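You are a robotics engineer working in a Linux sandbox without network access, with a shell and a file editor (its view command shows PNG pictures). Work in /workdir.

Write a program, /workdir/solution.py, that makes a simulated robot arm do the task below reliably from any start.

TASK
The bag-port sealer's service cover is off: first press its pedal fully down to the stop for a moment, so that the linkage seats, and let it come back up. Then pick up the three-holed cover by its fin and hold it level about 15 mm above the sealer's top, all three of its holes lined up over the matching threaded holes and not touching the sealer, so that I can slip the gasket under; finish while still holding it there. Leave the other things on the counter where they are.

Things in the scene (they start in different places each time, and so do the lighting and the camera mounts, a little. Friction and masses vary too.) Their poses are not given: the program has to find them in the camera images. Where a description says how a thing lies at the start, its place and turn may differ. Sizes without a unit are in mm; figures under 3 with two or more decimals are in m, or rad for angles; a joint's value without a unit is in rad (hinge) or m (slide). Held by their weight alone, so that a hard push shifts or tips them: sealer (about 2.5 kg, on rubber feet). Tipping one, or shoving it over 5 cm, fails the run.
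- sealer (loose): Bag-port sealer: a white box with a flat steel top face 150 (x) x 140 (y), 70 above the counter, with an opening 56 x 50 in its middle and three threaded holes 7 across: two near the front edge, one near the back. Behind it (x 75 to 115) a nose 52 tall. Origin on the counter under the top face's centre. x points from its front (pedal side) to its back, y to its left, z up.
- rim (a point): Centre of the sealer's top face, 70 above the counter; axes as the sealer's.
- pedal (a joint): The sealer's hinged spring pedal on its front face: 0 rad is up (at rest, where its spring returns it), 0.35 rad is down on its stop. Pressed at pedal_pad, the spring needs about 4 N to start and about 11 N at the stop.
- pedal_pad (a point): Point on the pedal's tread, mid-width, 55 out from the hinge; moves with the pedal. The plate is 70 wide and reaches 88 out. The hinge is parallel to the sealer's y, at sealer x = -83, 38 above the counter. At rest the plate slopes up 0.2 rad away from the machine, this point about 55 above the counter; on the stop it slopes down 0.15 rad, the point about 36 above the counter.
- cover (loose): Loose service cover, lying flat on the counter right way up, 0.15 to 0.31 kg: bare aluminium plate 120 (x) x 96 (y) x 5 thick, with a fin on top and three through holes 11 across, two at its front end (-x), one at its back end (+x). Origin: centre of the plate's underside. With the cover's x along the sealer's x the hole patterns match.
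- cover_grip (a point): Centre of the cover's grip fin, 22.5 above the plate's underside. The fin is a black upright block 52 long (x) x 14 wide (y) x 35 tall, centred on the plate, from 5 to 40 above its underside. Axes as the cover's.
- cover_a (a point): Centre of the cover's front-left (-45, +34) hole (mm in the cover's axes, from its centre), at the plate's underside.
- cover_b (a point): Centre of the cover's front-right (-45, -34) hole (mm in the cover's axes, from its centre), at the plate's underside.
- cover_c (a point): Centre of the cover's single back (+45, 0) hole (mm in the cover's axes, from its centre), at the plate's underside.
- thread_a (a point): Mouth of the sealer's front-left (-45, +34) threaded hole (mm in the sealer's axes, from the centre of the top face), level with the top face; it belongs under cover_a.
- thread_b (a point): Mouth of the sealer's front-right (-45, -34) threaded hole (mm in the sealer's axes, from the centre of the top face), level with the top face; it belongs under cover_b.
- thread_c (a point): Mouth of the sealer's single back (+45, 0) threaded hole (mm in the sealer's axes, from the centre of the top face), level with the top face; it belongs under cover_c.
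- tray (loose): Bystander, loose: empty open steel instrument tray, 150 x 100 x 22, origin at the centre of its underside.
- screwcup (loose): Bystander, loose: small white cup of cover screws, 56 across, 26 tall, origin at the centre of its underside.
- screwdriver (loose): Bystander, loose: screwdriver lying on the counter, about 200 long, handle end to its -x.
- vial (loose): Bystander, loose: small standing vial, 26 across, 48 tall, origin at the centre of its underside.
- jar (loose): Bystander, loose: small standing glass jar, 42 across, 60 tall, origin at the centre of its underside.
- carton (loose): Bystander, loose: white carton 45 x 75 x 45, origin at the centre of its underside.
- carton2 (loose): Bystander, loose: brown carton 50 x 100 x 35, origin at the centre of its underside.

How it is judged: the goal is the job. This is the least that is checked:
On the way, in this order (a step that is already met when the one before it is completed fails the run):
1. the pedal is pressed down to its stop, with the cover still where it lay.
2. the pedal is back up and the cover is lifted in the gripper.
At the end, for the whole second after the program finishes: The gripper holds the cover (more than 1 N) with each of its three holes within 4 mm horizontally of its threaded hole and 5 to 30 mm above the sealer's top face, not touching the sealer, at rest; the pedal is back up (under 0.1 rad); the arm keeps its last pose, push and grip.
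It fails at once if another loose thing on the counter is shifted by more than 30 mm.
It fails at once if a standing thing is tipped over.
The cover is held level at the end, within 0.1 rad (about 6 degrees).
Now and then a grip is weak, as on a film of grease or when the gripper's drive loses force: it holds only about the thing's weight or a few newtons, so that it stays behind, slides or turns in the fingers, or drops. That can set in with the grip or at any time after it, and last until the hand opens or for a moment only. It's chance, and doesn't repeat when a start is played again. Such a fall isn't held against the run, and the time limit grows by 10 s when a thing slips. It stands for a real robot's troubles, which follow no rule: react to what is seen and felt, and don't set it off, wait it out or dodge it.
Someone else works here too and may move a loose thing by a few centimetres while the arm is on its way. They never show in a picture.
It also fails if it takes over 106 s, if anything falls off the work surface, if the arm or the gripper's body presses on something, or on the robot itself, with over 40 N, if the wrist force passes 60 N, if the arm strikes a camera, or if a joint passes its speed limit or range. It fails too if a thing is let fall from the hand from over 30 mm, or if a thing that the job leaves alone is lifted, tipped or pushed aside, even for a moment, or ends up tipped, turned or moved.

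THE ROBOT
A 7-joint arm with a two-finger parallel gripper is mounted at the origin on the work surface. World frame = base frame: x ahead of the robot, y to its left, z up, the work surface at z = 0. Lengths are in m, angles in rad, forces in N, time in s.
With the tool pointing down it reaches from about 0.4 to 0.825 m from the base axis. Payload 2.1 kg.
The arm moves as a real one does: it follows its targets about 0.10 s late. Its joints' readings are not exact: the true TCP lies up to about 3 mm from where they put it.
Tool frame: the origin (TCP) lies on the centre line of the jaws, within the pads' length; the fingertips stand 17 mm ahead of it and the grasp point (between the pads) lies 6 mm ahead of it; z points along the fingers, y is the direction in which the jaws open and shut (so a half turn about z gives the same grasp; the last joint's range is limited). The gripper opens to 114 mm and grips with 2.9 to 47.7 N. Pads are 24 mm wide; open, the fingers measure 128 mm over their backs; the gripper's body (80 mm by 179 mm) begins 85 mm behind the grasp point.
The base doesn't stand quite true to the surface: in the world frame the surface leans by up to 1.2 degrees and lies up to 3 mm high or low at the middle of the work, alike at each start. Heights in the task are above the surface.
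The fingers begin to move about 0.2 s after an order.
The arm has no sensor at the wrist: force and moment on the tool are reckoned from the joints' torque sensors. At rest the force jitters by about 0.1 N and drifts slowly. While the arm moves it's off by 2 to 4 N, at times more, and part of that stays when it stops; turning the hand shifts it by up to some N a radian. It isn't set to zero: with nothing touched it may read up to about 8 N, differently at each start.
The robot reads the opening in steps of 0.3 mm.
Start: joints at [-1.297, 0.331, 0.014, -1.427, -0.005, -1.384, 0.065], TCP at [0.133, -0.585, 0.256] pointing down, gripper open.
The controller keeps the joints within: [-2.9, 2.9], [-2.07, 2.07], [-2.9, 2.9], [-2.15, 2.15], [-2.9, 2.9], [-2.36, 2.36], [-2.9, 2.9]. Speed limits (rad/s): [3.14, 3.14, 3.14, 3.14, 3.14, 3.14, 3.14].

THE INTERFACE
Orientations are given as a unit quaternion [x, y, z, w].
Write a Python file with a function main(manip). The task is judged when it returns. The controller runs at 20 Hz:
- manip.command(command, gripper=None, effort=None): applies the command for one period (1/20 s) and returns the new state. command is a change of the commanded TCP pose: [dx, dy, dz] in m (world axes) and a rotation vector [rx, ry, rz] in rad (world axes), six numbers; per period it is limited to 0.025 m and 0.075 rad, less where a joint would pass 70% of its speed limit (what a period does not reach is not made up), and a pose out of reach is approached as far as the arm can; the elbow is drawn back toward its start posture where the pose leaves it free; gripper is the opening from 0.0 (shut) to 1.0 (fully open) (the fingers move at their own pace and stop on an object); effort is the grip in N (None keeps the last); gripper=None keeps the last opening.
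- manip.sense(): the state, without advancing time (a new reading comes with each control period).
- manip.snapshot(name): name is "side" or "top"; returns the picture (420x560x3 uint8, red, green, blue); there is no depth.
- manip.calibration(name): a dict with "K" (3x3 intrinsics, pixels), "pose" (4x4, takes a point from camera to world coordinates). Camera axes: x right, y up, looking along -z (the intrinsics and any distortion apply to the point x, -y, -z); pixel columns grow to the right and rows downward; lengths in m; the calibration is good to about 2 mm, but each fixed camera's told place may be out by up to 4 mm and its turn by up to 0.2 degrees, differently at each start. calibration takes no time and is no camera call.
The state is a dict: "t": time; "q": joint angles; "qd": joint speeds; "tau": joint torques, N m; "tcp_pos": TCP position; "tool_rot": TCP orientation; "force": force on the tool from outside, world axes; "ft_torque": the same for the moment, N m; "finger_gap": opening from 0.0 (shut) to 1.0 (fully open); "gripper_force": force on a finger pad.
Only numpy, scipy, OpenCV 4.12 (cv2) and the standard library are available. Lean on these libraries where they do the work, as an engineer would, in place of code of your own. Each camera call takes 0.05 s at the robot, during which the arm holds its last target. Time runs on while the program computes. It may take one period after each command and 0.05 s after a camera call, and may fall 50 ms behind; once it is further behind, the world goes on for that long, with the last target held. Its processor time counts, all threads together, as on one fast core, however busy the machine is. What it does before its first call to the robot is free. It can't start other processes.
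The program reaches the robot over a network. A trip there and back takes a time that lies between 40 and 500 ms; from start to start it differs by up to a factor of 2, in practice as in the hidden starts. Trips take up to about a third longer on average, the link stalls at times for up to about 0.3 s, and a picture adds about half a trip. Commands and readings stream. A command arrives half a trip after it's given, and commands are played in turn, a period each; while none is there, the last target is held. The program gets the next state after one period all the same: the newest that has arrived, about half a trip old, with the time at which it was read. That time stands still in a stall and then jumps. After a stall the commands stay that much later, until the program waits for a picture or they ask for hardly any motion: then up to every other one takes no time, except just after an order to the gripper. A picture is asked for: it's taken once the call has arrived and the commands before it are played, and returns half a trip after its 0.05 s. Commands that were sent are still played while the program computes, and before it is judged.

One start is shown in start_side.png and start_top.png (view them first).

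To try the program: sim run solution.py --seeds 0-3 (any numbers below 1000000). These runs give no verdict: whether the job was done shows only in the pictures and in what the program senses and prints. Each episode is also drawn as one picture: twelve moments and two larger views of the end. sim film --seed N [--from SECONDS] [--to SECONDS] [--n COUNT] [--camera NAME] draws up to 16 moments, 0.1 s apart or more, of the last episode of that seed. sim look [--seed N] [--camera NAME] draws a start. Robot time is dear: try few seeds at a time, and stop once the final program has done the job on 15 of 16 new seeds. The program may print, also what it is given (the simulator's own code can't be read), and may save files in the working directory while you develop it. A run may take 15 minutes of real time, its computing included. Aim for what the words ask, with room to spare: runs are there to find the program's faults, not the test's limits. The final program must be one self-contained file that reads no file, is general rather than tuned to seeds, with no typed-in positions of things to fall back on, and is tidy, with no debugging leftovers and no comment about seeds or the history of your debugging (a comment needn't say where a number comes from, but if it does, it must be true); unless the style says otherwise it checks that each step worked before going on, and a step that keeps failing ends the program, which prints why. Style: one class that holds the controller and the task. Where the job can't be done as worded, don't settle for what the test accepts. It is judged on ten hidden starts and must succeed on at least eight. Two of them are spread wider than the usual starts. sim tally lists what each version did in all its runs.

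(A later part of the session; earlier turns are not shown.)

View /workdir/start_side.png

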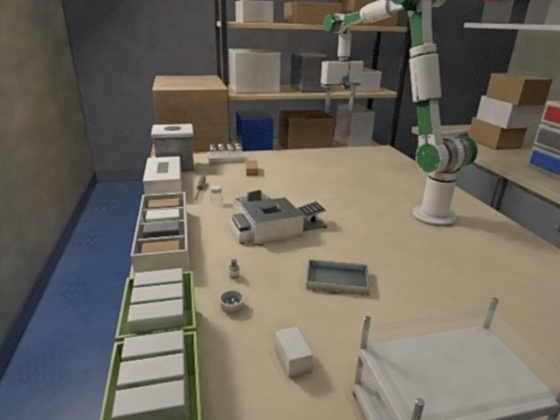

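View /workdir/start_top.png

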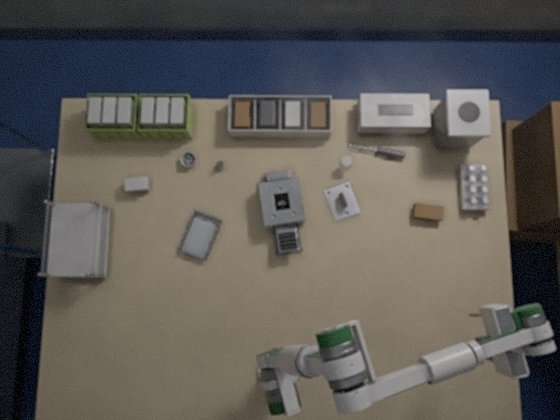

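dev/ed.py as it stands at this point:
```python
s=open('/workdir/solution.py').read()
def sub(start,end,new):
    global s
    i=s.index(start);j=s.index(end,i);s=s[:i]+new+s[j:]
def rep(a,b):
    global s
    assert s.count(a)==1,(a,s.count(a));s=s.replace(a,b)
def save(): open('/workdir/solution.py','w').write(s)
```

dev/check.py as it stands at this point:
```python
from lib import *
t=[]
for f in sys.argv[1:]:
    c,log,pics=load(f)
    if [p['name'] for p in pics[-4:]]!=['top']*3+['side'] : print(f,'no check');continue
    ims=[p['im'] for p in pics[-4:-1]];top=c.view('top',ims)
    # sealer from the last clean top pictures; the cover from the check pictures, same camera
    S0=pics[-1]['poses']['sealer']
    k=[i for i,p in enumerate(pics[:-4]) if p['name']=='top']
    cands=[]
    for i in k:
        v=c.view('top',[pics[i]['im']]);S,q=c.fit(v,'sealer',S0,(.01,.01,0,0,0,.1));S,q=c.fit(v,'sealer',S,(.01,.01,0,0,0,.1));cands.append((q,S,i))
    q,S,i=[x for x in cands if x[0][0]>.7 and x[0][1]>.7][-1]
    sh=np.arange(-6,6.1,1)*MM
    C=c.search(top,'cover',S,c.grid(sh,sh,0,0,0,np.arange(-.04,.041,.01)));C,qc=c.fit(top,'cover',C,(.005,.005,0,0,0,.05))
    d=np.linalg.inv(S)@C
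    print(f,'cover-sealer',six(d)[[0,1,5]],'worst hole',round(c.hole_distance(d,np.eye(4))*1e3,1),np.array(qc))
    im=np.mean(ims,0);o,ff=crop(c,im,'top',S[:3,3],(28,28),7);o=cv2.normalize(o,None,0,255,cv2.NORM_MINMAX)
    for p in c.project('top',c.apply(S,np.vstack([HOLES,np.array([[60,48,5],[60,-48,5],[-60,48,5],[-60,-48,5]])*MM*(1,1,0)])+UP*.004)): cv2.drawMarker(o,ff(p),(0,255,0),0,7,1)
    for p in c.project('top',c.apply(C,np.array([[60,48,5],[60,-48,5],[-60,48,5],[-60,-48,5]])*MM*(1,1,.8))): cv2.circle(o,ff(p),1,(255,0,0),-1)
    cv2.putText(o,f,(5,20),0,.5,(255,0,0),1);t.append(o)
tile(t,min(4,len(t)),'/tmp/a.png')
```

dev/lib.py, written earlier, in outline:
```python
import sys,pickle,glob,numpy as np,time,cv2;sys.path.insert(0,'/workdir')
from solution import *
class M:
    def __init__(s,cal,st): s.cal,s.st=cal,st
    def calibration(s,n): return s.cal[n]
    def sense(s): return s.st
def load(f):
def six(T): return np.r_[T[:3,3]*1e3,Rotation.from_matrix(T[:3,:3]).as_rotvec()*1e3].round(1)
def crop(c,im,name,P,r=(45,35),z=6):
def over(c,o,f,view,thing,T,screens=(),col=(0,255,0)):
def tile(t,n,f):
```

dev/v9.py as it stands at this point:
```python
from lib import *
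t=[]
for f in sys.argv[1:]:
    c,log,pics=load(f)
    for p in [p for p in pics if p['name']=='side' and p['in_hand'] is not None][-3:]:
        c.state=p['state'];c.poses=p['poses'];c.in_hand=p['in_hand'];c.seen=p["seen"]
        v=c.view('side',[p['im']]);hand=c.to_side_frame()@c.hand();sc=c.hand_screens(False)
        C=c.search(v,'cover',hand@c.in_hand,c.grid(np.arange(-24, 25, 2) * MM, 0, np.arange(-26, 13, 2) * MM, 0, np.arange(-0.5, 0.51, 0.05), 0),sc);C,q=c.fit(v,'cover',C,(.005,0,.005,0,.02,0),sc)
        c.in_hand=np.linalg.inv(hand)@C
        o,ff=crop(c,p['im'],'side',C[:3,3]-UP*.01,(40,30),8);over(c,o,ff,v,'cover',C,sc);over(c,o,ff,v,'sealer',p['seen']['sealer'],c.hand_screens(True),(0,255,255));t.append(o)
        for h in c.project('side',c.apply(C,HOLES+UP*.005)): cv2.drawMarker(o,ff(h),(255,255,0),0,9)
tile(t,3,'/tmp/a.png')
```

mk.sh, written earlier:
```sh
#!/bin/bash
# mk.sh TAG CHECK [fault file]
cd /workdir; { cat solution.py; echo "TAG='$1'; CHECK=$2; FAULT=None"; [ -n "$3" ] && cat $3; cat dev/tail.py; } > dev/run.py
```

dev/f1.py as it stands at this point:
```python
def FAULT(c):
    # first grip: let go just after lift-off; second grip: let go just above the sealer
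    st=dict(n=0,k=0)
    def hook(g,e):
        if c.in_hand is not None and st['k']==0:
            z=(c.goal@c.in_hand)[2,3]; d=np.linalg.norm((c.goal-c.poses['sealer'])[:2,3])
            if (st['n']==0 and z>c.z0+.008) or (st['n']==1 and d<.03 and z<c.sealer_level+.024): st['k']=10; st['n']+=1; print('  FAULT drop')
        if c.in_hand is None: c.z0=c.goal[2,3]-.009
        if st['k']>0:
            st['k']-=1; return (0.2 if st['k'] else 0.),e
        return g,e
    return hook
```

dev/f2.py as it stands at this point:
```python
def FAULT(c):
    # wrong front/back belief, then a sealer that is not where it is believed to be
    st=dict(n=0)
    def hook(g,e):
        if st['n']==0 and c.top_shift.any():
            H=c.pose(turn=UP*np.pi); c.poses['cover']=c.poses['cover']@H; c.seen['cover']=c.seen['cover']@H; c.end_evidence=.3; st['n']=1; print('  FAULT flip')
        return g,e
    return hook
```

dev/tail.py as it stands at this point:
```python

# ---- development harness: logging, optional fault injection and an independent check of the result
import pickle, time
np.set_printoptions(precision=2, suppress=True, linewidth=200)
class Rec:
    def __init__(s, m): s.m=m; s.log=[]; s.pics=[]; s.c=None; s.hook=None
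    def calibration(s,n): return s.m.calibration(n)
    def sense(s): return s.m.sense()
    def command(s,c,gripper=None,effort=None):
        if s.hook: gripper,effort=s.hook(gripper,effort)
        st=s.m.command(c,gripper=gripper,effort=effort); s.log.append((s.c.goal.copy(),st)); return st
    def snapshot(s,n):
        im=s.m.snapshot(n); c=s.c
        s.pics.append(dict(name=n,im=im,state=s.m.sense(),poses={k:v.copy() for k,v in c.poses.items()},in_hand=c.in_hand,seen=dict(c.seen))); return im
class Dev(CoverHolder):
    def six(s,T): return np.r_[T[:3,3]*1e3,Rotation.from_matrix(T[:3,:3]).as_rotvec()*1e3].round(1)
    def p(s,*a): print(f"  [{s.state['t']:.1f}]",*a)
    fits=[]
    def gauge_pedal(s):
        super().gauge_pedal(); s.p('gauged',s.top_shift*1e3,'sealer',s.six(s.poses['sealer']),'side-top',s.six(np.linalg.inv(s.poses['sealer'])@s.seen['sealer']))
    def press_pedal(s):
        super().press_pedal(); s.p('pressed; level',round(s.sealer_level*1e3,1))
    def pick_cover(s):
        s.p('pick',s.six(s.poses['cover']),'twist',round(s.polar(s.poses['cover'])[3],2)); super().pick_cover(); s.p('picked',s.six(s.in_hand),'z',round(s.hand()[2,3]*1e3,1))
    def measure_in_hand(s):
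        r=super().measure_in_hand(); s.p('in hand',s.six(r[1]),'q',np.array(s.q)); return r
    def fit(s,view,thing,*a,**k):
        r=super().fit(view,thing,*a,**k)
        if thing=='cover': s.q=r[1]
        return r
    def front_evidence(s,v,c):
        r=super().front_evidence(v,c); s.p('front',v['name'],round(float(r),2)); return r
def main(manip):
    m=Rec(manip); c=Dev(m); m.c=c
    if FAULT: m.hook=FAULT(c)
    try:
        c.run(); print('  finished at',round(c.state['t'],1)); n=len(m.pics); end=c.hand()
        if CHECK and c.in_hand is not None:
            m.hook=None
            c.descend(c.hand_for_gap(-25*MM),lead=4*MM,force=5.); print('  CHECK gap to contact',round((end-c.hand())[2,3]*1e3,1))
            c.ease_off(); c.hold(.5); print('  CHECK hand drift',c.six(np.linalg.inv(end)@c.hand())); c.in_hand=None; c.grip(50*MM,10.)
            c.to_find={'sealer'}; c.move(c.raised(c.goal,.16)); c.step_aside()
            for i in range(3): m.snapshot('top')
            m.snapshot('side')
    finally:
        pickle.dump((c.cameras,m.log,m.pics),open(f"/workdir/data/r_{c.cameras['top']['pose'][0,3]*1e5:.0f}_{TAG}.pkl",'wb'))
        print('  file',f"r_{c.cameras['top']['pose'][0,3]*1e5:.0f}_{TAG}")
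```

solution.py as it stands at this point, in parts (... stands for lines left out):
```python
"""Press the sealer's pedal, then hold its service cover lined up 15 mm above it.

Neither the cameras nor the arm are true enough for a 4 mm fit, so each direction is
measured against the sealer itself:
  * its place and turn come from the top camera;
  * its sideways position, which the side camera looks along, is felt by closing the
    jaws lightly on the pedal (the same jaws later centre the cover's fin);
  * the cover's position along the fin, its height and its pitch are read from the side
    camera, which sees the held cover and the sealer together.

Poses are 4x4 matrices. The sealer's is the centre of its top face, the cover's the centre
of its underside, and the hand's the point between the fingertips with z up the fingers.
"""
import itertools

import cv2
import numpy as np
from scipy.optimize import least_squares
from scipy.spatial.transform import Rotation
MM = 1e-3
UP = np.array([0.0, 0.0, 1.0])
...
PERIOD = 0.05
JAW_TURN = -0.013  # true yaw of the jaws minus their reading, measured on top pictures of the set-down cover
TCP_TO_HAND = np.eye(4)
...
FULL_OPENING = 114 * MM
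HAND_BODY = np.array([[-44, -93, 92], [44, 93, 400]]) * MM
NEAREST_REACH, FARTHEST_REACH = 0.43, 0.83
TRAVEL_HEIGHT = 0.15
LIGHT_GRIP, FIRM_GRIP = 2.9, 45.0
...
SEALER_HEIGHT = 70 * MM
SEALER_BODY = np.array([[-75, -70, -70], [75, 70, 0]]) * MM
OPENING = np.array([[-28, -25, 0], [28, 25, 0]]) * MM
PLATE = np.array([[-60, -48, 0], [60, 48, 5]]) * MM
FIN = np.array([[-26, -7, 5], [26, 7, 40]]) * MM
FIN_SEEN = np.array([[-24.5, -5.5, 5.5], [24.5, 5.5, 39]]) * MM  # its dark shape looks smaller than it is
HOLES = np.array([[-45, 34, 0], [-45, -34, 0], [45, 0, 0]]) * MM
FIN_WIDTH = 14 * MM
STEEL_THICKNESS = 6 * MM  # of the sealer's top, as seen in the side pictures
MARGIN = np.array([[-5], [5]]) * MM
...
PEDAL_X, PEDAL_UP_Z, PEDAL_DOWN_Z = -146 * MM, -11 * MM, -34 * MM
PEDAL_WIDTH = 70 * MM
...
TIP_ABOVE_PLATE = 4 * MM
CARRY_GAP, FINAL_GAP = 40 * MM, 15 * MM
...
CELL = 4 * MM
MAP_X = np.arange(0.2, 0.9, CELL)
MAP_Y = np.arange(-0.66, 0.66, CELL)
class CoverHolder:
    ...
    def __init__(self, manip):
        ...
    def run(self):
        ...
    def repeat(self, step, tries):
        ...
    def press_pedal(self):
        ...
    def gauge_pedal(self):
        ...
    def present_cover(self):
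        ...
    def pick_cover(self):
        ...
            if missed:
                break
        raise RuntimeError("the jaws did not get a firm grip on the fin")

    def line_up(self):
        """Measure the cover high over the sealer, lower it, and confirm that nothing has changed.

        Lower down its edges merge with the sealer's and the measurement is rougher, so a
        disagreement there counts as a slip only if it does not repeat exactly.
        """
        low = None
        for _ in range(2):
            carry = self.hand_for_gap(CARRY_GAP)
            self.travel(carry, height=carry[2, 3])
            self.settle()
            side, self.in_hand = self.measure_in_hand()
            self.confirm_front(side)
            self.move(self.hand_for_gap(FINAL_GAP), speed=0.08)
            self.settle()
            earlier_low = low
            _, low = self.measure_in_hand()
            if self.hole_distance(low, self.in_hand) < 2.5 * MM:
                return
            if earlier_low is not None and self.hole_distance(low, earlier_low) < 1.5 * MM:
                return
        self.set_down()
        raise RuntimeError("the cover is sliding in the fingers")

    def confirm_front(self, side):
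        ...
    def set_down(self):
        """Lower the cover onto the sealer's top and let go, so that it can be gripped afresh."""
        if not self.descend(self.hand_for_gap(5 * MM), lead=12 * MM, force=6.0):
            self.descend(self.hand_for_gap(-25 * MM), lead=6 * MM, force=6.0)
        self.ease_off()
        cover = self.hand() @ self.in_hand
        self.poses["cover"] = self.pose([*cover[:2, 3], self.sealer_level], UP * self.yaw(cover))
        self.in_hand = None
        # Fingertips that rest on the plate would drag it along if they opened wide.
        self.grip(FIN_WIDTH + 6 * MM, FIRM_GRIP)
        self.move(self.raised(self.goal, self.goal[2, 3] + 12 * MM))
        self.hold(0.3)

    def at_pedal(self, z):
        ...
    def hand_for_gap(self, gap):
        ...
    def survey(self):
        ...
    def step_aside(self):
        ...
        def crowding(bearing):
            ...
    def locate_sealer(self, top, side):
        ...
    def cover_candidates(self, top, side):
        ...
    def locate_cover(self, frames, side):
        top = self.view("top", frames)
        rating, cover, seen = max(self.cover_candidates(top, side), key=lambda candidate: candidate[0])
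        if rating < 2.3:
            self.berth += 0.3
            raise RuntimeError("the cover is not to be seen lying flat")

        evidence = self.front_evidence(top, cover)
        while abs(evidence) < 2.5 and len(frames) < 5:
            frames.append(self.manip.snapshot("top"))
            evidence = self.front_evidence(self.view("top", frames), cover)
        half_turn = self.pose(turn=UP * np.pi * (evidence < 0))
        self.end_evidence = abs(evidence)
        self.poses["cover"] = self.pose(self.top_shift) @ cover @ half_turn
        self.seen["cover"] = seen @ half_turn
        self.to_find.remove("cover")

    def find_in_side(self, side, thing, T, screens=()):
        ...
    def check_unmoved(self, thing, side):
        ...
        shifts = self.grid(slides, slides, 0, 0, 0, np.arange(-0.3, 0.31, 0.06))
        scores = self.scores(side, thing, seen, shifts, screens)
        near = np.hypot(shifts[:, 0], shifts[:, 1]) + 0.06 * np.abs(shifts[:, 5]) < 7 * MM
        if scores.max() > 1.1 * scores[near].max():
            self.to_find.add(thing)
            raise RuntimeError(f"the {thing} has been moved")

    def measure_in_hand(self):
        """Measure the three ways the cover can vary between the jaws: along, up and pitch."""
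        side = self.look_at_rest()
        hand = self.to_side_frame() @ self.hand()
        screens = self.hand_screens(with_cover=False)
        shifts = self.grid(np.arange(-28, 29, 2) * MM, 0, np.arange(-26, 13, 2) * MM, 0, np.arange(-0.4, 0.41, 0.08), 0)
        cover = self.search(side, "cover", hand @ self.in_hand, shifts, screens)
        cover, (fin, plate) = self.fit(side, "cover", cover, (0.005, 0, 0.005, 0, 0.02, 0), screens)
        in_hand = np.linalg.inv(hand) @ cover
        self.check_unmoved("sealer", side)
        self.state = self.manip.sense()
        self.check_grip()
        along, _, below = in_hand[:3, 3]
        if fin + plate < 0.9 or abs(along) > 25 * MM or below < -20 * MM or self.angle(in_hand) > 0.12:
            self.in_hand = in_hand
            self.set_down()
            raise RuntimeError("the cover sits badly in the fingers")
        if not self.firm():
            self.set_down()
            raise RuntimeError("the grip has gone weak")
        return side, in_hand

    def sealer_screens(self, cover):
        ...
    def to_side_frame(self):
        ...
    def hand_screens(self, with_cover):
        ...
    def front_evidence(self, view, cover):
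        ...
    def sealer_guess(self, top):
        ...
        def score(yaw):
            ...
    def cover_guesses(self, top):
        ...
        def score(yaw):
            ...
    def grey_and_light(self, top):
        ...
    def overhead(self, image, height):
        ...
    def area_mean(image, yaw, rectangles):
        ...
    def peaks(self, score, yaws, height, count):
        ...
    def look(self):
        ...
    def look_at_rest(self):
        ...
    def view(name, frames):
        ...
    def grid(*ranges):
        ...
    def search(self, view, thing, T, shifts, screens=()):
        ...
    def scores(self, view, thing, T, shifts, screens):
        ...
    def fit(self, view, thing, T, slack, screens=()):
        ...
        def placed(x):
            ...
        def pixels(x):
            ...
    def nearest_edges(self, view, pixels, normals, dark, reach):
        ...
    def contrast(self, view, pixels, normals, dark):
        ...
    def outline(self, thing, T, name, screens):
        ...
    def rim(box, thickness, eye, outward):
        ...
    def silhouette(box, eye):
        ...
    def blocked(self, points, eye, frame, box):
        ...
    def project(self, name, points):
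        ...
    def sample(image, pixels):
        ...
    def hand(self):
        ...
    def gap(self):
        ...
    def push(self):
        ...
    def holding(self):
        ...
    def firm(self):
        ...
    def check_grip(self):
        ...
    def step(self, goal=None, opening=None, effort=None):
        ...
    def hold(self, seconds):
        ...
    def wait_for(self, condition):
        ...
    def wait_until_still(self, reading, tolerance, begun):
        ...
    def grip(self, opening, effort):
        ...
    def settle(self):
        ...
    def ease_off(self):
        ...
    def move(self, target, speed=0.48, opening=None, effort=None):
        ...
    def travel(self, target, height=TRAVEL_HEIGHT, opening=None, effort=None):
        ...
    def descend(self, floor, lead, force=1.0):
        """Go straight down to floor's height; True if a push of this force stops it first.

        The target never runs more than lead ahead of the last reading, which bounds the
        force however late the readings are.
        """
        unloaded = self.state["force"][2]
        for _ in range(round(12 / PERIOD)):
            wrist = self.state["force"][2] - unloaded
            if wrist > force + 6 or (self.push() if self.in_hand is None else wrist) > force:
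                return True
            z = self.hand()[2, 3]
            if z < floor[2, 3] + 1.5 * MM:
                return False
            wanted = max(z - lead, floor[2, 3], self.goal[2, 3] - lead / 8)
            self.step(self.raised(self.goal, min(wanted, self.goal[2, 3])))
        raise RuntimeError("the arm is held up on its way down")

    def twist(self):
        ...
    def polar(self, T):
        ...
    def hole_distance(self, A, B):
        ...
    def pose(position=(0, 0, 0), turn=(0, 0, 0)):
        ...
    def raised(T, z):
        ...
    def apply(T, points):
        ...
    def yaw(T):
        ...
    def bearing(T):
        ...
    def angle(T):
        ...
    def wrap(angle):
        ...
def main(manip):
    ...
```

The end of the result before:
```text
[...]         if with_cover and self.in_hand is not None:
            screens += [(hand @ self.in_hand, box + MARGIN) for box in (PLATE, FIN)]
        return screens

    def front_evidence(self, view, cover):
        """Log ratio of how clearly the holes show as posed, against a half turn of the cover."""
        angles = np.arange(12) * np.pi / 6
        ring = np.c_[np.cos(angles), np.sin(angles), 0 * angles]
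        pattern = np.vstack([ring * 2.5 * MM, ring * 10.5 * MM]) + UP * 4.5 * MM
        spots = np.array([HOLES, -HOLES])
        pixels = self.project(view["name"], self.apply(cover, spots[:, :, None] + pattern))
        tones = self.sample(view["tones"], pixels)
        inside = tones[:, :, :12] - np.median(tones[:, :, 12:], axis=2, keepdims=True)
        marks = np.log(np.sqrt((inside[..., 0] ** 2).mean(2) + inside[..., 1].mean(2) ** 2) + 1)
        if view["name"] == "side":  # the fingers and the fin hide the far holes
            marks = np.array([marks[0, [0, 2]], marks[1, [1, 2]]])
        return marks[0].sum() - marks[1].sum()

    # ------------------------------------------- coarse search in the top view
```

```bash
cd /workdir; python3 - <<'E'
import sys;sys.path.insert(0,'/workdir/dev')
from ed import *
rep('if rating < 2.3:','if rating < 2.45:')
rep('''        if not self.descend(self.hand_for_gap(5 * MM), lead=12 * MM, force=6.0):
            self.descend(self.hand_for_gap(-25 * MM), lead=6 * MM, force=6.0)
''','''        self.move(self.raised(self.hand_for_gap(0), self.goal[2, 3]))
        self.descend(self.hand_for_gap(5 * MM), lead=12 * MM, force=12.0)
        self.descend(self.hand_for_gap(-25 * MM), lead=6 * MM, force=6.0)
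''')
rep('if wrist > force + 6 or','if wrist > force + 9 or')
save()
E
cat > dev/f1.py <<'E'
def FAULT(c):
    # cover falls out of the jaws onto the sealer from the measuring height
    st=dict(n=0,k=0)
    def hook(g,e):
        if c.in_hand is not None and st['n']==0 and np.linalg.norm((c.goal-c.poses['sealer'])[:2,3])<.035: st['k']=10; st['n']=1; print('  FAULT drop')
        if st['k']>0:
            st['k']-=1; return (0.2 if st['k'] else 0.),e
        return g,e
    return hook
E
cat > dev/f2.py <<'E'
def FAULT(c):
    old=c.gauge_pedal
    def gauge_pedal():
        old(); H=c.pose(turn=UP*np.pi); c.poses['cover']=c.poses['cover']@H; c.seen['cover']=c.seen['cover']@H; c.end_evidence=.3; print('  FAULT flip')
    c.gauge_pedal=gauge_pedal
E
cat > dev/f3.py <<'E'
def FAULT(c):
    # cover slides down onto the sealer at the final height, still between the jaws
    st=dict(n=0,k=0)
    def hook(g,e):
        if c.in_hand is not None and st['n']==0 and np.linalg.norm((c.goal-c.poses['sealer'])[:2,3])<.03 and (c.goal@c.in_hand)[2,3]<c.sealer_level+.016: st['k']=6; st['n']=1; print('  FAULT slide')
        if st['k']>0:
            st['k']-=1; return (0.14 if st['k'] else 0.),e
        return g,e
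    return hook
E
for k in 1 2 3; do dev/mk.sh g$k 1 dev/f$k.py; cp dev/run.py dev/run$k.py; done
(sim run dev/run1.py --seeds 30 >/tmp/o1 &  sim run dev/run2.py --seeds 27 >/tmp/o2 & sim run dev/run3.py --seeds 32 >/tmp/o3 & wait); cat /tmp/o1 /tmp/o2 /tmp/o3; python3 dev/check.py $(ls data/*_g?.pkl)
```

View /tmp/a.png

```text
seed 30: ran (70.25 s, 4.35 s of it while the program computed)
  peaks (forces smoothed over 0.04 s; joint_speed as a share of its limit): {'wrist_N': 24.76, 'joint_speed': 0.21}
  printed:
      [1.3] front top -6.6
      [1.3] front top 1.26
      [1.3] front top -0.68
      [1.3] front top -6.6
      [14.6] pressed; level 64.7
      [23.9] front top -6.03
      [23.9] front top -1.57
      [23.9] front top -0.26
      [23.9] front top -6.03
      [23.9] gauged [-0.04  0.56  0.  ] sealer [544.9 -90.1  64.7   0.    0.   65.6] side-top [ 8.2 -4.7  4.2 14.7  2.5  3.2]
      [23.9] pick [ 457.7  434.7    0.     0.     0.  1603. ] twist 0.84
      [35.3] picked [-0.  -0.  -9.6  0.   0.   0. ] z 16.7
      FAULT drop
    38.8 s, present_cover: the cover slipped out of the fingers
      [42.4] front top -0.37
      [42.4] front top 1.53
      [42.4] front top -0.21
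      [42.4] front top 3.83
      [42.4] front top 3.83
      [42.4] pick [535.5 -92.8  64.7   0.    0.   66.5] twist 0.24
      [53.2] picked [-0.  -0.  -9.4  0.   0.   0. ] z 76.3
      [55.5] in hand [  7.2   0.  -14.2  -0.  -65.3   0. ] q [1. 1.]
      [55.5] front side 2.37
      [57.1] in hand [  6.7   0.  -12.9  -0.  -13.4   0. ] q [1. 1.]
      [58.9] in hand [  7.2  -0.  -14.1   0.  -62.6   0. ] q [1.   0.97]
      [58.9] front side 2.08
      [60.7] in hand [  6.6  -0.  -12.8   0.   -9.4   0. ] q [1. 1.]
    Done: the cover is held lined up over the sealer.
      finished at 60.7
      CHECK gap to contact 14.4
      CHECK hand drift [  1.3  -0.4 -15.   -0.2  -0.4   2.3]
      file r_27053_g1
seed 30 drawn, picture: /workdir/pics/film_36_30.png
1 run
seed 27: ran (77.82 s, 3.08 s of it while the program computed)
  peaks (forces smoothed over 0.04 s; joint_speed as a share of its limit): {'wrist_N': 26.57, 'joint_speed': 0.4}; upsets: ['cover was moved 32 mm at 4.8 s']
  printed:
      [1.2] front top 2.42
      [1.2] front top -0.31
      [1.2] front top -0.51
      [1.2] front top 2.42
      [1.2] front top 2.4
      [1.2] front top 2.36
      [1.2] front top 2.33
      [15.5] pressed; level 65.7
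      [24.8] front top 5.39
      [24.8] front top -0.7
      [24.8] front top -0.66
      [24.8] front top 5.39
      [24.8] gauged [0.63 5.1  0.  ] sealer [ 556.9 -109.4   65.7    0.     0.  -123.6] side-top [-7.7 -2.4 -3.5 24.9  8.  -1.1]
      FAULT flip
      [24.8] pick [  430.3  -362.1     0.     -0.     -0.  -2961.3] twist -2.26
      [39.4] picked [-0.  -0.  -9.5  0.   0.   0. ] z 0.8
      [45.0] in hand [ -0.6   0.  -10.5   0.  -10.7   0. ] q [1.   0.96]
      [45.0] front side -2.66
    49.2 s, present_cover: the cover is the wrong way round
      [49.2] pick [ 557.4 -110.1   65.7    0.     0.  3018.7] twist -3.07
      [60.0] picked [-0.  -0.  -9.4  0.   0.   0. ] z 75.8
      [66.4] in hand [  5.    0.  -10.2   0.  -35.6  -0. ] q [1.   0.93]
      [66.4] front side 1.35
      [68.6] in hand [  4.7   0.  -10.3  -0.    2.3   0. ] q [1.  0.9]
    Done: the cover is held lined up over the sealer.
      finished at 68.6
      CHECK gap to contact 12.5
      CHECK hand drift [  2.   -0.2 -13.3  -0.1  -3.4  -0.8]
      file r_26590_g2
seed 27 drawn, picture: /workdir/pics/film_37_27.png
1 run
seed 32: ran (65.32 s, 3.39 s of it while the program computed)
  peaks (forces smoothed over 0.04 s; joint_speed as a share of its limit): {'wrist_N': 24.46, 'joint_speed': 0.33}
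  printed:
      [1.2] front top 9.07
      [1.2] front top 1.07
      [1.2] front top -0.68
      [1.2] front top 9.07
      [15.1] pressed; level 65.5
      [24.6] front top 8.96
      [24.6] front top 1.64
      [24.6] front top -1.3
      [24.6] front top 8.96
      [24.6] gauged [-0.62 -4.93  0.  ] sealer [ 617.5  -49.3   65.5    0.     0.  -125. ] side-top [ 4.9  0.4  1.1  5.6 17.5  5.7]
      [24.6] pick [505.8 444.9   0.    0.    0.  297.7] twist -0.42
      [36.5] picked [-0.  -0.  -9.8  0.   0.   0. ] z 17.5
      [40.9] in hand [ -4.2  -0.  -11.9   0.   -7.9   0. ] q [1. 1.]
      [40.9] front side 2.49
      FAULT slide
    45.6 s, present_cover: the cover sits badly in the fingers
      [45.6] pick [ 616.8  -49.3   65.5    0.     0.  -124.2] twist -0.04
      [52.1] picked [-0.  -0.  -9.4  0.   0.   0. ] z 77.1
      [53.9] in hand [ -1.3  -0.  -11.8   0.   11.   -0. ] q [1.   0.97]
      [53.9] front side 1.86
      [55.7] in hand [ -1.7  -0.  -11.3   0.   19.1  -0. ] q [1. 1.]
    Done: the cover is held lined up over the sealer.
      finished at 55.7
      CHECK gap to contact 15.2
      CHECK hand drift [  0.5  -0.3 -15.7  -0.1  -1.5  -0.2]
      file r_28124_g3
seed 32 drawn, picture: /workdir/pics/film_38_32.png
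1 run
data/r_26590_g2.pkl cover-sealer [ 1.9 -0.3 -9.2] worst hole 2.2 [1.   0.48]
data/r_27053_g1.pkl cover-sealer [ 1.   0.3 -7.6] worst hole 1.4 [1.   0.66]
data/r_28124_g3.pkl cover-sealer [-0.  -0.5  4.7] worst hole 0.8 [1. 1.]
```

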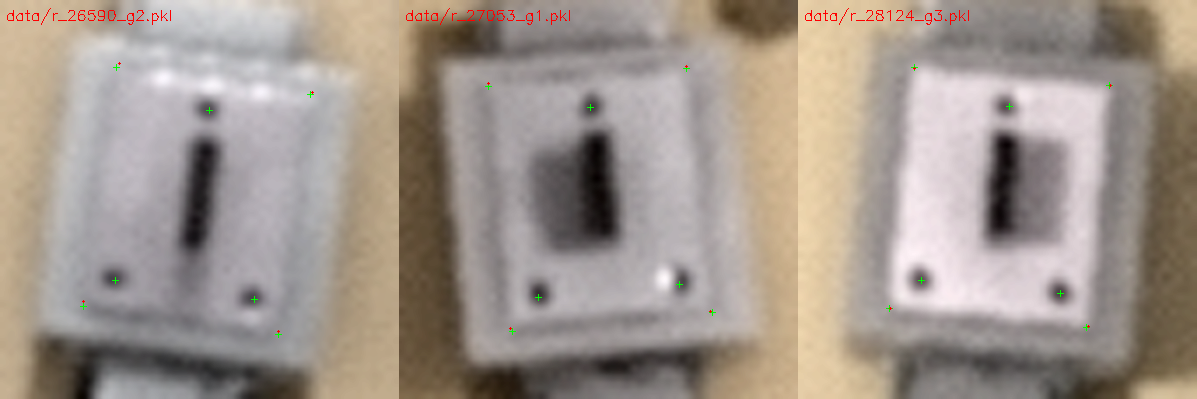

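```bash
cd /workdir; cat > dev/v9.py <<'E'
from lib import *
t=[]
for f in sys.argv[1:]:
    c,log,pics=load(f)
    L=[p for p in pics if p['name']=='side' and p['in_hand'] is not None]
    for p in (L[-4:-1] if len(L)>3 else L[:3]):
        c.state=p['state'];c.poses=p['poses'];c.in_hand=p['in_hand'];c.seen=p['seen']
        v=c.view('side',[p['im']]);hand=c.to_side_frame()@c.hand();sc=c.hand_screens(False)
        C0=c.search(v,'cover',hand@c.in_hand,c.grid(np.arange(-28,29,2)*MM,0,np.arange(-26,13,2)*MM,0,np.arange(-.4,.41,.08),0),sc);C,q=c.fit(v,'cover',C0,(.005,0,.005,0,.02,0),sc)
        print(f,six(np.linalg.inv(hand)@C0),six(np.linalg.inv(hand)@C))
        o,ff=crop(c,p['im'],'side',C[:3,3],(35,22),9);over(c,o,ff,v,'cover',C,sc);t.append(o)
tile(t,3,'/tmp/a.png')
E
python3 dev/v9.py r_27053_g1 r_26590_g2 r_28773_f3
```

View /tmp/a.png

```text
r_27053_g1 [  8.    0.  -13.4  -0.  -80.    0. ] [  7.2   0.  -14.2  -0.  -65.3   0. ]
r_27053_g1 [  7.2   0.  -14.2  -0.   14.7   0. ] [  6.7   0.  -12.9  -0.  -13.4   0. ]
r_27053_g1 [  9.2  -0.  -14.1  -0.  -65.3   0. ] [  7.2  -0.  -14.1   0.  -62.6   0. ]
r_26590_g2 [-0.   0.  -5.5 -0.   0.  -0. ] [ -0.6   0.  -10.5   0.  -10.7   0. ]
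r_26590_g2 [ 4.  -0.  -5.4 -0.   0.   0. ] [  5.    0.  -10.2   0.  -35.6  -0. ]
r_26590_g2 [  5.    0.  -12.2   0.  -35.6   0. ] [  4.7   0.  -10.3  -0.    2.3   0. ]
r_28773_f3 [  2.   0. -11.   0.   0.   0.] [  1.1  -0.  -10.1   0.   37.4  -0. ]
r_28773_f3 [ -1.1   0.  -11.8  -0.  -34.4  -0. ] [  0.    0.  -11.   -0.   13.4  -0. ]
r_28773_f3 [  0.9   0.  -11.9  -0.   45.6   0. ] [  0.5   0.  -10.7  -0.   46.6   0. ]
```

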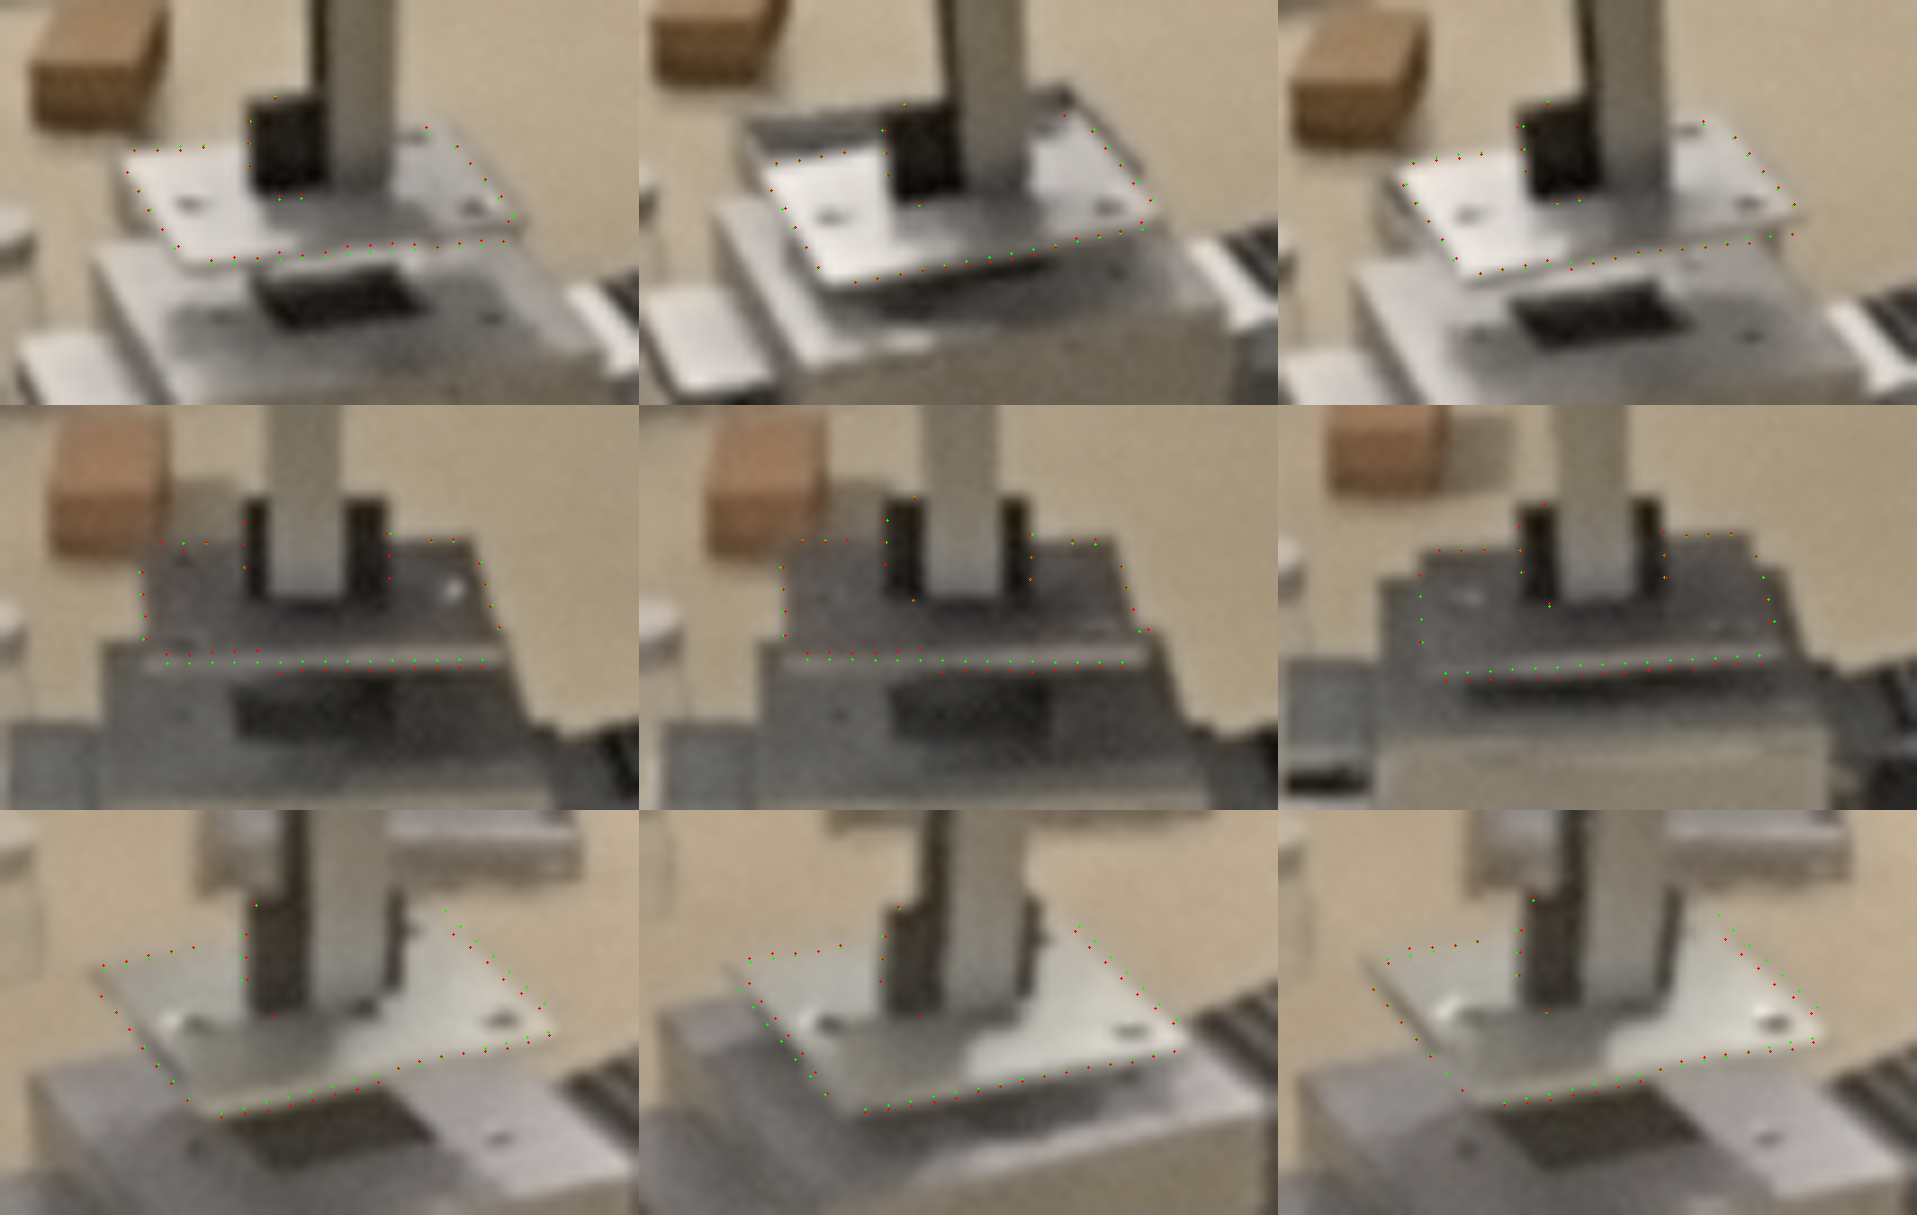

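```bash
cd /workdir; python3 - <<'E'
import sys;sys.path.insert(0,'/workdir/dev')
from ed import *
rep('''  * the cover's position along the fin, its height and its pitch are read from the side
    camera, which sees the held cover and the sealer together.
''','''  * the cover's position along the fin and its height are read from the side camera,
    which sees the held cover and the sealer together.
''')
rep('''        Lower down its edges merge with the sealer's and the measurement is rougher, so a
        disagreement there counts as a slip only if it does not repeat exactly.
''','''        Lower down its far edges merge with the sealer's, so a disagreement there counts as a
        slip only if it does not repeat. Its pitch, though, shows best there, over its own shadow.
''')
rep('side, self.in_hand = self.measure_in_hand()','side, self.in_hand = self.measure_in_hand(max_pitch=0.15)')
rep('_, low = self.measure_in_hand()','_, low = self.measure_in_hand(max_pitch=0.06)')
sub('    def measure_in_hand','        if not self.firm():\n            self.set_down()','''    def measure_in_hand(self, max_pitch):
        """Where the cover sits between the jaws, which leave it free to slide and to pitch."""
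        side = self.look_at_rest()
        hand = self.to_side_frame() @ self.hand()
        screens = self.hand_screens(with_cover=False)
        shifts = self.grid(np.arange(-28, 29, 2) * MM, 0, np.arange(-26, 13, 2) * MM, 0, np.arange(-0.4, 0.41, 0.08), 0)
        cover = self.search(side, "cover", hand @ self.in_hand, shifts, screens)
        cover, (fin, plate) = self.fit(side, "cover", cover, (0.005, 0, 0.005, 0, 0.02, 0), screens)
        pitched = np.linalg.inv(hand) @ cover
        self.check_unmoved("sealer", side)
        along, _, below = pitched[:3, 3]
        if fin + plate < 0.9 or abs(along) > 25 * MM or below < -20 * MM or self.angle(pitched) > max_pitch:
            self.in_hand = pitched
            self.set_down()
            raise RuntimeError("the cover sits badly in the fingers")
        # It was picked up lying flat, so a slight pitch is the picture's error.
        cover, _ = self.fit(side, "cover", hand @ self.pose(pitched[:3, 3]), (0.005, 0, 0.005, 0, 0, 0), screens)
        self.state = self.manip.sense()
        self.check_grip()
''')
rep('return side, in_hand','return side, np.linalg.inv(hand) @ cover')
save()
s=open('/workdir/dev/tail.py').read()
s=s.replace("def measure_in_hand(s):\n        r=super().measure_in_hand(); s.p('in hand',s.six(r[1]),'q',np.array(s.q))","def measure_in_hand(s,max_pitch):\n        r=super().measure_in_hand(max_pitch); s.p('in hand',s.six(r[1])[[0,2]],'pitch',s.six(np.linalg.inv(s.hand())@s.tilted)[4],'q',np.array(s.q))")
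s=s.replace("if thing=='cover': s.q=r[1]","if thing=='cover' and a[1][4]: s.q=r[1]; s.tilted=r[0]")
s=s.replace("s.p('front',v['name'],round(float(r),2)); return r","(v['name']=='side') and s.p('front side',round(float(r),2),'top',round(float(s.end_evidence),2)); return r")
open('/workdir/dev/tail.py','w').write(s)
E
cat > dev/replay2.py <<'E'
from lib import *
for f in sorted(glob.glob('data/r_*_[cfg]*.pkl')):
    c,log,pics=load(f);out=[];c.set_down=lambda:None
    for i,p in enumerate(pics):
        if p['name']!='side' or p['in_hand'] is None or pics[i-1]['name']=='top': continue
        c.manip.st=c.state=p['state'];c.poses=dict(p['poses']);c.in_hand=c.pose(p['in_hand'][:3,3]);c.seen=p['seen'];c.look_at_rest=lambda:c.view('side',[p['im']])
        low=(c.hand()@c.in_hand)[2,3]-c.poses['sealer'][2,3]<.025
        try: out.append(f"{'L' if low else 'H'}{six(c.measure_in_hand(.06 if low else .15)[1])[[0,2]]}")
        except RuntimeError as e: out.append(str(e))
    print(f[7:-4],*out)
E
python3 dev/replay2.py; sed -n '/def look(self)/,$p' solution.py | sed -n '/--- controller/,$p'; awk 'length>120' solution.py; python3 -m pyflakes solution.py 2>&1 | head
```

```text
25405_f2 the grip has gone weak H[ -3.2 -17.2] L[ -3.3 -16.8]
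25745_c H[-15.  -10.4] L[-16.3 -10.6]
26568_c H[ -2.3 -11.1] L[ -2.5 -10.8]
26590_g2 H[ -0.8 -11. ] H[  4.6 -10.3] L[  4.7 -10.3]
26648_c H[10.8 -9.5] L[10.  -9.3]
27053_g1 H[  6.4 -13. ] L[  6.3 -12.7] H[  6.9 -13.1] L[  6.5 -12.7]
27974_c H[  1.3 -11.1] H[  1.4 -11.6] L[  0.5 -11.1]
28124_g3 H[ -4.2 -12. ] the cover sits badly in the fingers H[ -1.3 -11.9] L[ -1.5 -11.3]
28773_f3 the sealer has been moved H[  0.9 -11.2] L[  0.3 -11.3] H[  1.  -11.3] L[  0.4 -10.9]
29374_f1 H[ -5.2 -11.8] H[  0.6 -11.4] L[  0.6 -12.4]
    # --------------------------------------------------------------- controller

    def hand(self):
        tcp = self.pose(self.state["tcp_pos"], Rotation.from_quat(self.state["tool_rot"]).as_rotvec())
        return tcp @ TCP_TO_HAND

    def gap(self):
        return self.state["finger_gap"] * FULL_OPENING

    def push(self):
        """Force on the fingertips of the empty hand; unlike the wrist's, it has no offset."""
        return 2 * self.state["gripper_force"]

    def holding(self):
        return abs(self.gap() - FIN_WIDTH) < 2.5 * MM

    def firm(self):
        return self.state["gripper_force"] > FIRM_GRIP / 2

    def check_grip(self):
        if self.in_hand is None:
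            return
        if self.gap() > FIN_WIDTH - 4 * MM:
            self.poses["cover"] = self.hand() @ self.in_hand
        else:
            self.in_hand = None
            self.to_find.add("cover")
            raise RuntimeError("the cover slipped out of the fingers")

    def step(self, goal=None, opening=None, effort=None):
        """One control period toward a hand pose."""
        goal = self.goal if goal is None else goal
        old, new = (T @ np.linalg.inv(TCP_TO_HAND) for T in (self.goal, goal))
        change = np.r_[new[:3, 3] - old[:3, 3], Rotation.from_matrix(new[:3, :3] @ old[:3, :3].T).as_rotvec()]
        gripper = None if opening is None else opening / FULL_OPENING
        self.state = self.manip.command(change, gripper=gripper, effort=effort)
        self.goal = goal
        self.check_grip()

    def hold(self, seconds):
        for _ in range(round(seconds / PERIOD)):
            self.step()

    def wait_for(self, condition):
        for _ in range(round(2 / PERIOD)):
            if condition():
                return
            self.step()

    def wait_until_still(self, reading, tolerance, begun):
        """Hold until begun() is true (or surely overdue) and reading() has stopped changing."""
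        history = []
        for count in range(round(4 / PERIOD)):
            self.step()
            history.append((self.state["t"], reading()))
            older = [value for t, value in history if t <= self.state["t"] - 0.15]
            if older and (begun() or count * PERIOD > 1.5) and np.abs(older[-1] - history[-1][1]).max() < tolerance:
                return

    def grip(self, opening, effort):
        before = abs(self.gap() - opening)
        self.step(opening=opening, effort=effort)
        self.wait_until_still(self.gap, 0.4 * MM, lambda: abs(self.gap() - opening) < max(before - 5 * MM, 1 * MM))

    def settle(self):
        """Wait for the arm, and make up for whatever part of the commands was cut short."""
        target = self.goal
        for _ in range(3):
            self.wait_until_still(lambda: self.apply(self.hand(), HOLES), 0.3 * MM,
                                  lambda: self.hole_distance(self.hand(), self.goal) < 0.7 * MM)
            if self.hole_distance(self.hand(), target) < 0.7 * MM:
                return
            self.goal = self.hand()
            self.move(target)
        if self.hole_distance(self.hand(), target) > 3 * MM:
            raise RuntimeError("the arm cannot reach its target")

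    def ease_off(self):
        """Take off the load that the arm is pushing with."""
        self.move(self.raised(self.goal, self.hand()[2, 3]))

    def move(self, target, speed=0.48, opening=None, effort=None):
        """A smooth move round the base, turning the hand the way its last joint allows."""
        start, end = self.polar(self.goal), self.polar(target)
        start[3] = self.twist()
        nearest = start[3] + self.wrap(end[3] - start[3])
        if abs(nearest) < np.pi + 0.2:
            end[3] = nearest
        change = end - start
        distance = np.linalg.norm([change[0] * max(start[1], end[1]), change[1], change[2]])
        turn = max(abs(change[0] + change[3]), abs(change[3]), np.linalg.norm(change[4:]))
        seconds = max(1.5 * distance / speed, np.sqrt(6 * distance / 1.2), 1.5 * turn / 1.3, np.sqrt(6 * turn / 4), 0.15)
        for share in np.linspace(0, 1, int(seconds / PERIOD) + 2)[1:]:
            bearing, radius, z, twist, *tilt = start + change * share ** 2 * (3 - 2 * share)
            place = (radius * np.cos(bearing), radius * np.sin(bearing), z)
            self.step(self.pose(place, UP * (bearing + twist)) @ self.pose(turn=tilt), opening, effort)

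    def travel(self, target, height=TRAVEL_HEIGHT, opening=None, effort=None):
        """Up, across above everything on the counter, and down to the target."""
        near = np.linalg.norm((target - self.goal)[:2, 3]) < 15 * MM and self.angle(target @ np.linalg.inv(self.goal)) < 0.2
        if not near:
            if self.goal[2, 3] < height - 10 * MM:
                self.move(self.raised(self.goal, height))
            self.move(self.raised(target, max(height, target[2, 3])), opening=opening, effort=effort)
        self.move(target, opening=opening, effort=effort)

    def descend(self, floor, lead, force=1.0):
        """Go straight down to floor's height; True if a push of this force stops it first.

        The target never runs more than lead ahead of the last reading, which bounds the
        force however late the readings are.
        """
        unloaded = self.state["force"][2]
        for _ in range(round(12 / PERIOD)):
            wrist = self.state["force"][2] - unloaded
            if wrist > force + 9 or (self.push() if self.in_hand is None else wrist) > force:
                return True
            z = self.hand()[2, 3]
            if z < floor[2, 3] + 1.5 * MM:
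                return False
            wanted = max(z - lead, floor[2, 3], self.goal[2, 3] - lead / 8)
            self.step(self.raised(self.goal, min(wanted, self.goal[2, 3])))
        raise RuntimeError("the arm is held up on its way down")

    def twist(self):
        """The hand's yaw relative to its bearing, unwrapped to agree with the last joint."""
        joint = -self.state["q"][6]
        return joint + self.wrap(self.polar(self.goal)[3] - joint)

    # ----------------------------------------------------------------- geometry

    def polar(self, T):
        """Bearing from the base, radius, height, yaw relative to the bearing, and tilt."""
        bearing, yaw = self.bearing(T), self.yaw(T)
        tilt = Rotation.from_matrix(self.pose(turn=-UP * yaw)[:3, :3] @ T[:3, :3]).as_rotvec()
        return np.r_[bearing, np.hypot(*T[:2, 3]), T[2, 3], self.wrap(yaw - bearing), tilt]

    def hole_distance(self, A, B):
        """How far apart two poses put the hole pattern, at worst."""
        return np.linalg.norm(self.apply(A, HOLES) - self.apply(B, HOLES), axis=1).max()

    @staticmethod
    def pose(position=(0, 0, 0), turn=(0, 0, 0)):
        T = np.eye(4)
        T[:3, :3] = Rotation.from_rotvec(turn).as_matrix()
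        T[:3, 3] = position
        return T

    @staticmethod
    def raised(T, z):
        T = T.copy()
        T[2, 3] = z
        return T

    @staticmethod
    def apply(T, points):
        return np.asarray(points) @ T[:3, :3].T + T[:3, 3]

    @staticmethod
    def yaw(T):
        return np.arctan2(T[1, 0], T[0, 0])

    @staticmethod
    def bearing(T):
        return np.arctan2(T[1, 3], T[0, 3])

    @staticmethod
    def angle(T):
        return Rotation.from_matrix(T[:3, :3]).magnitude()

    @staticmethod
    def wrap(angle):
        return (angle + np.pi) % (2 * np.pi) - np.pi


def main(manip):
    CoverHolder(manip).run()
            guesses.append(self.search(top, "cover", start, self.grid(slides, slides, 0, 0, 0, np.arange(-0.56, 0.57, 0.08))))
        seconds = max(1.5 * distance / speed, np.sqrt(6 * distance / 1.2), 1.5 * turn / 1.3, np.sqrt(6 * turn / 4), 0.15)
        near = np.linalg.norm((target - self.goal)[:2, 3]) < 15 * MM and self.angle(target @ np.linalg.inv(self.goal)) < 0.2
```

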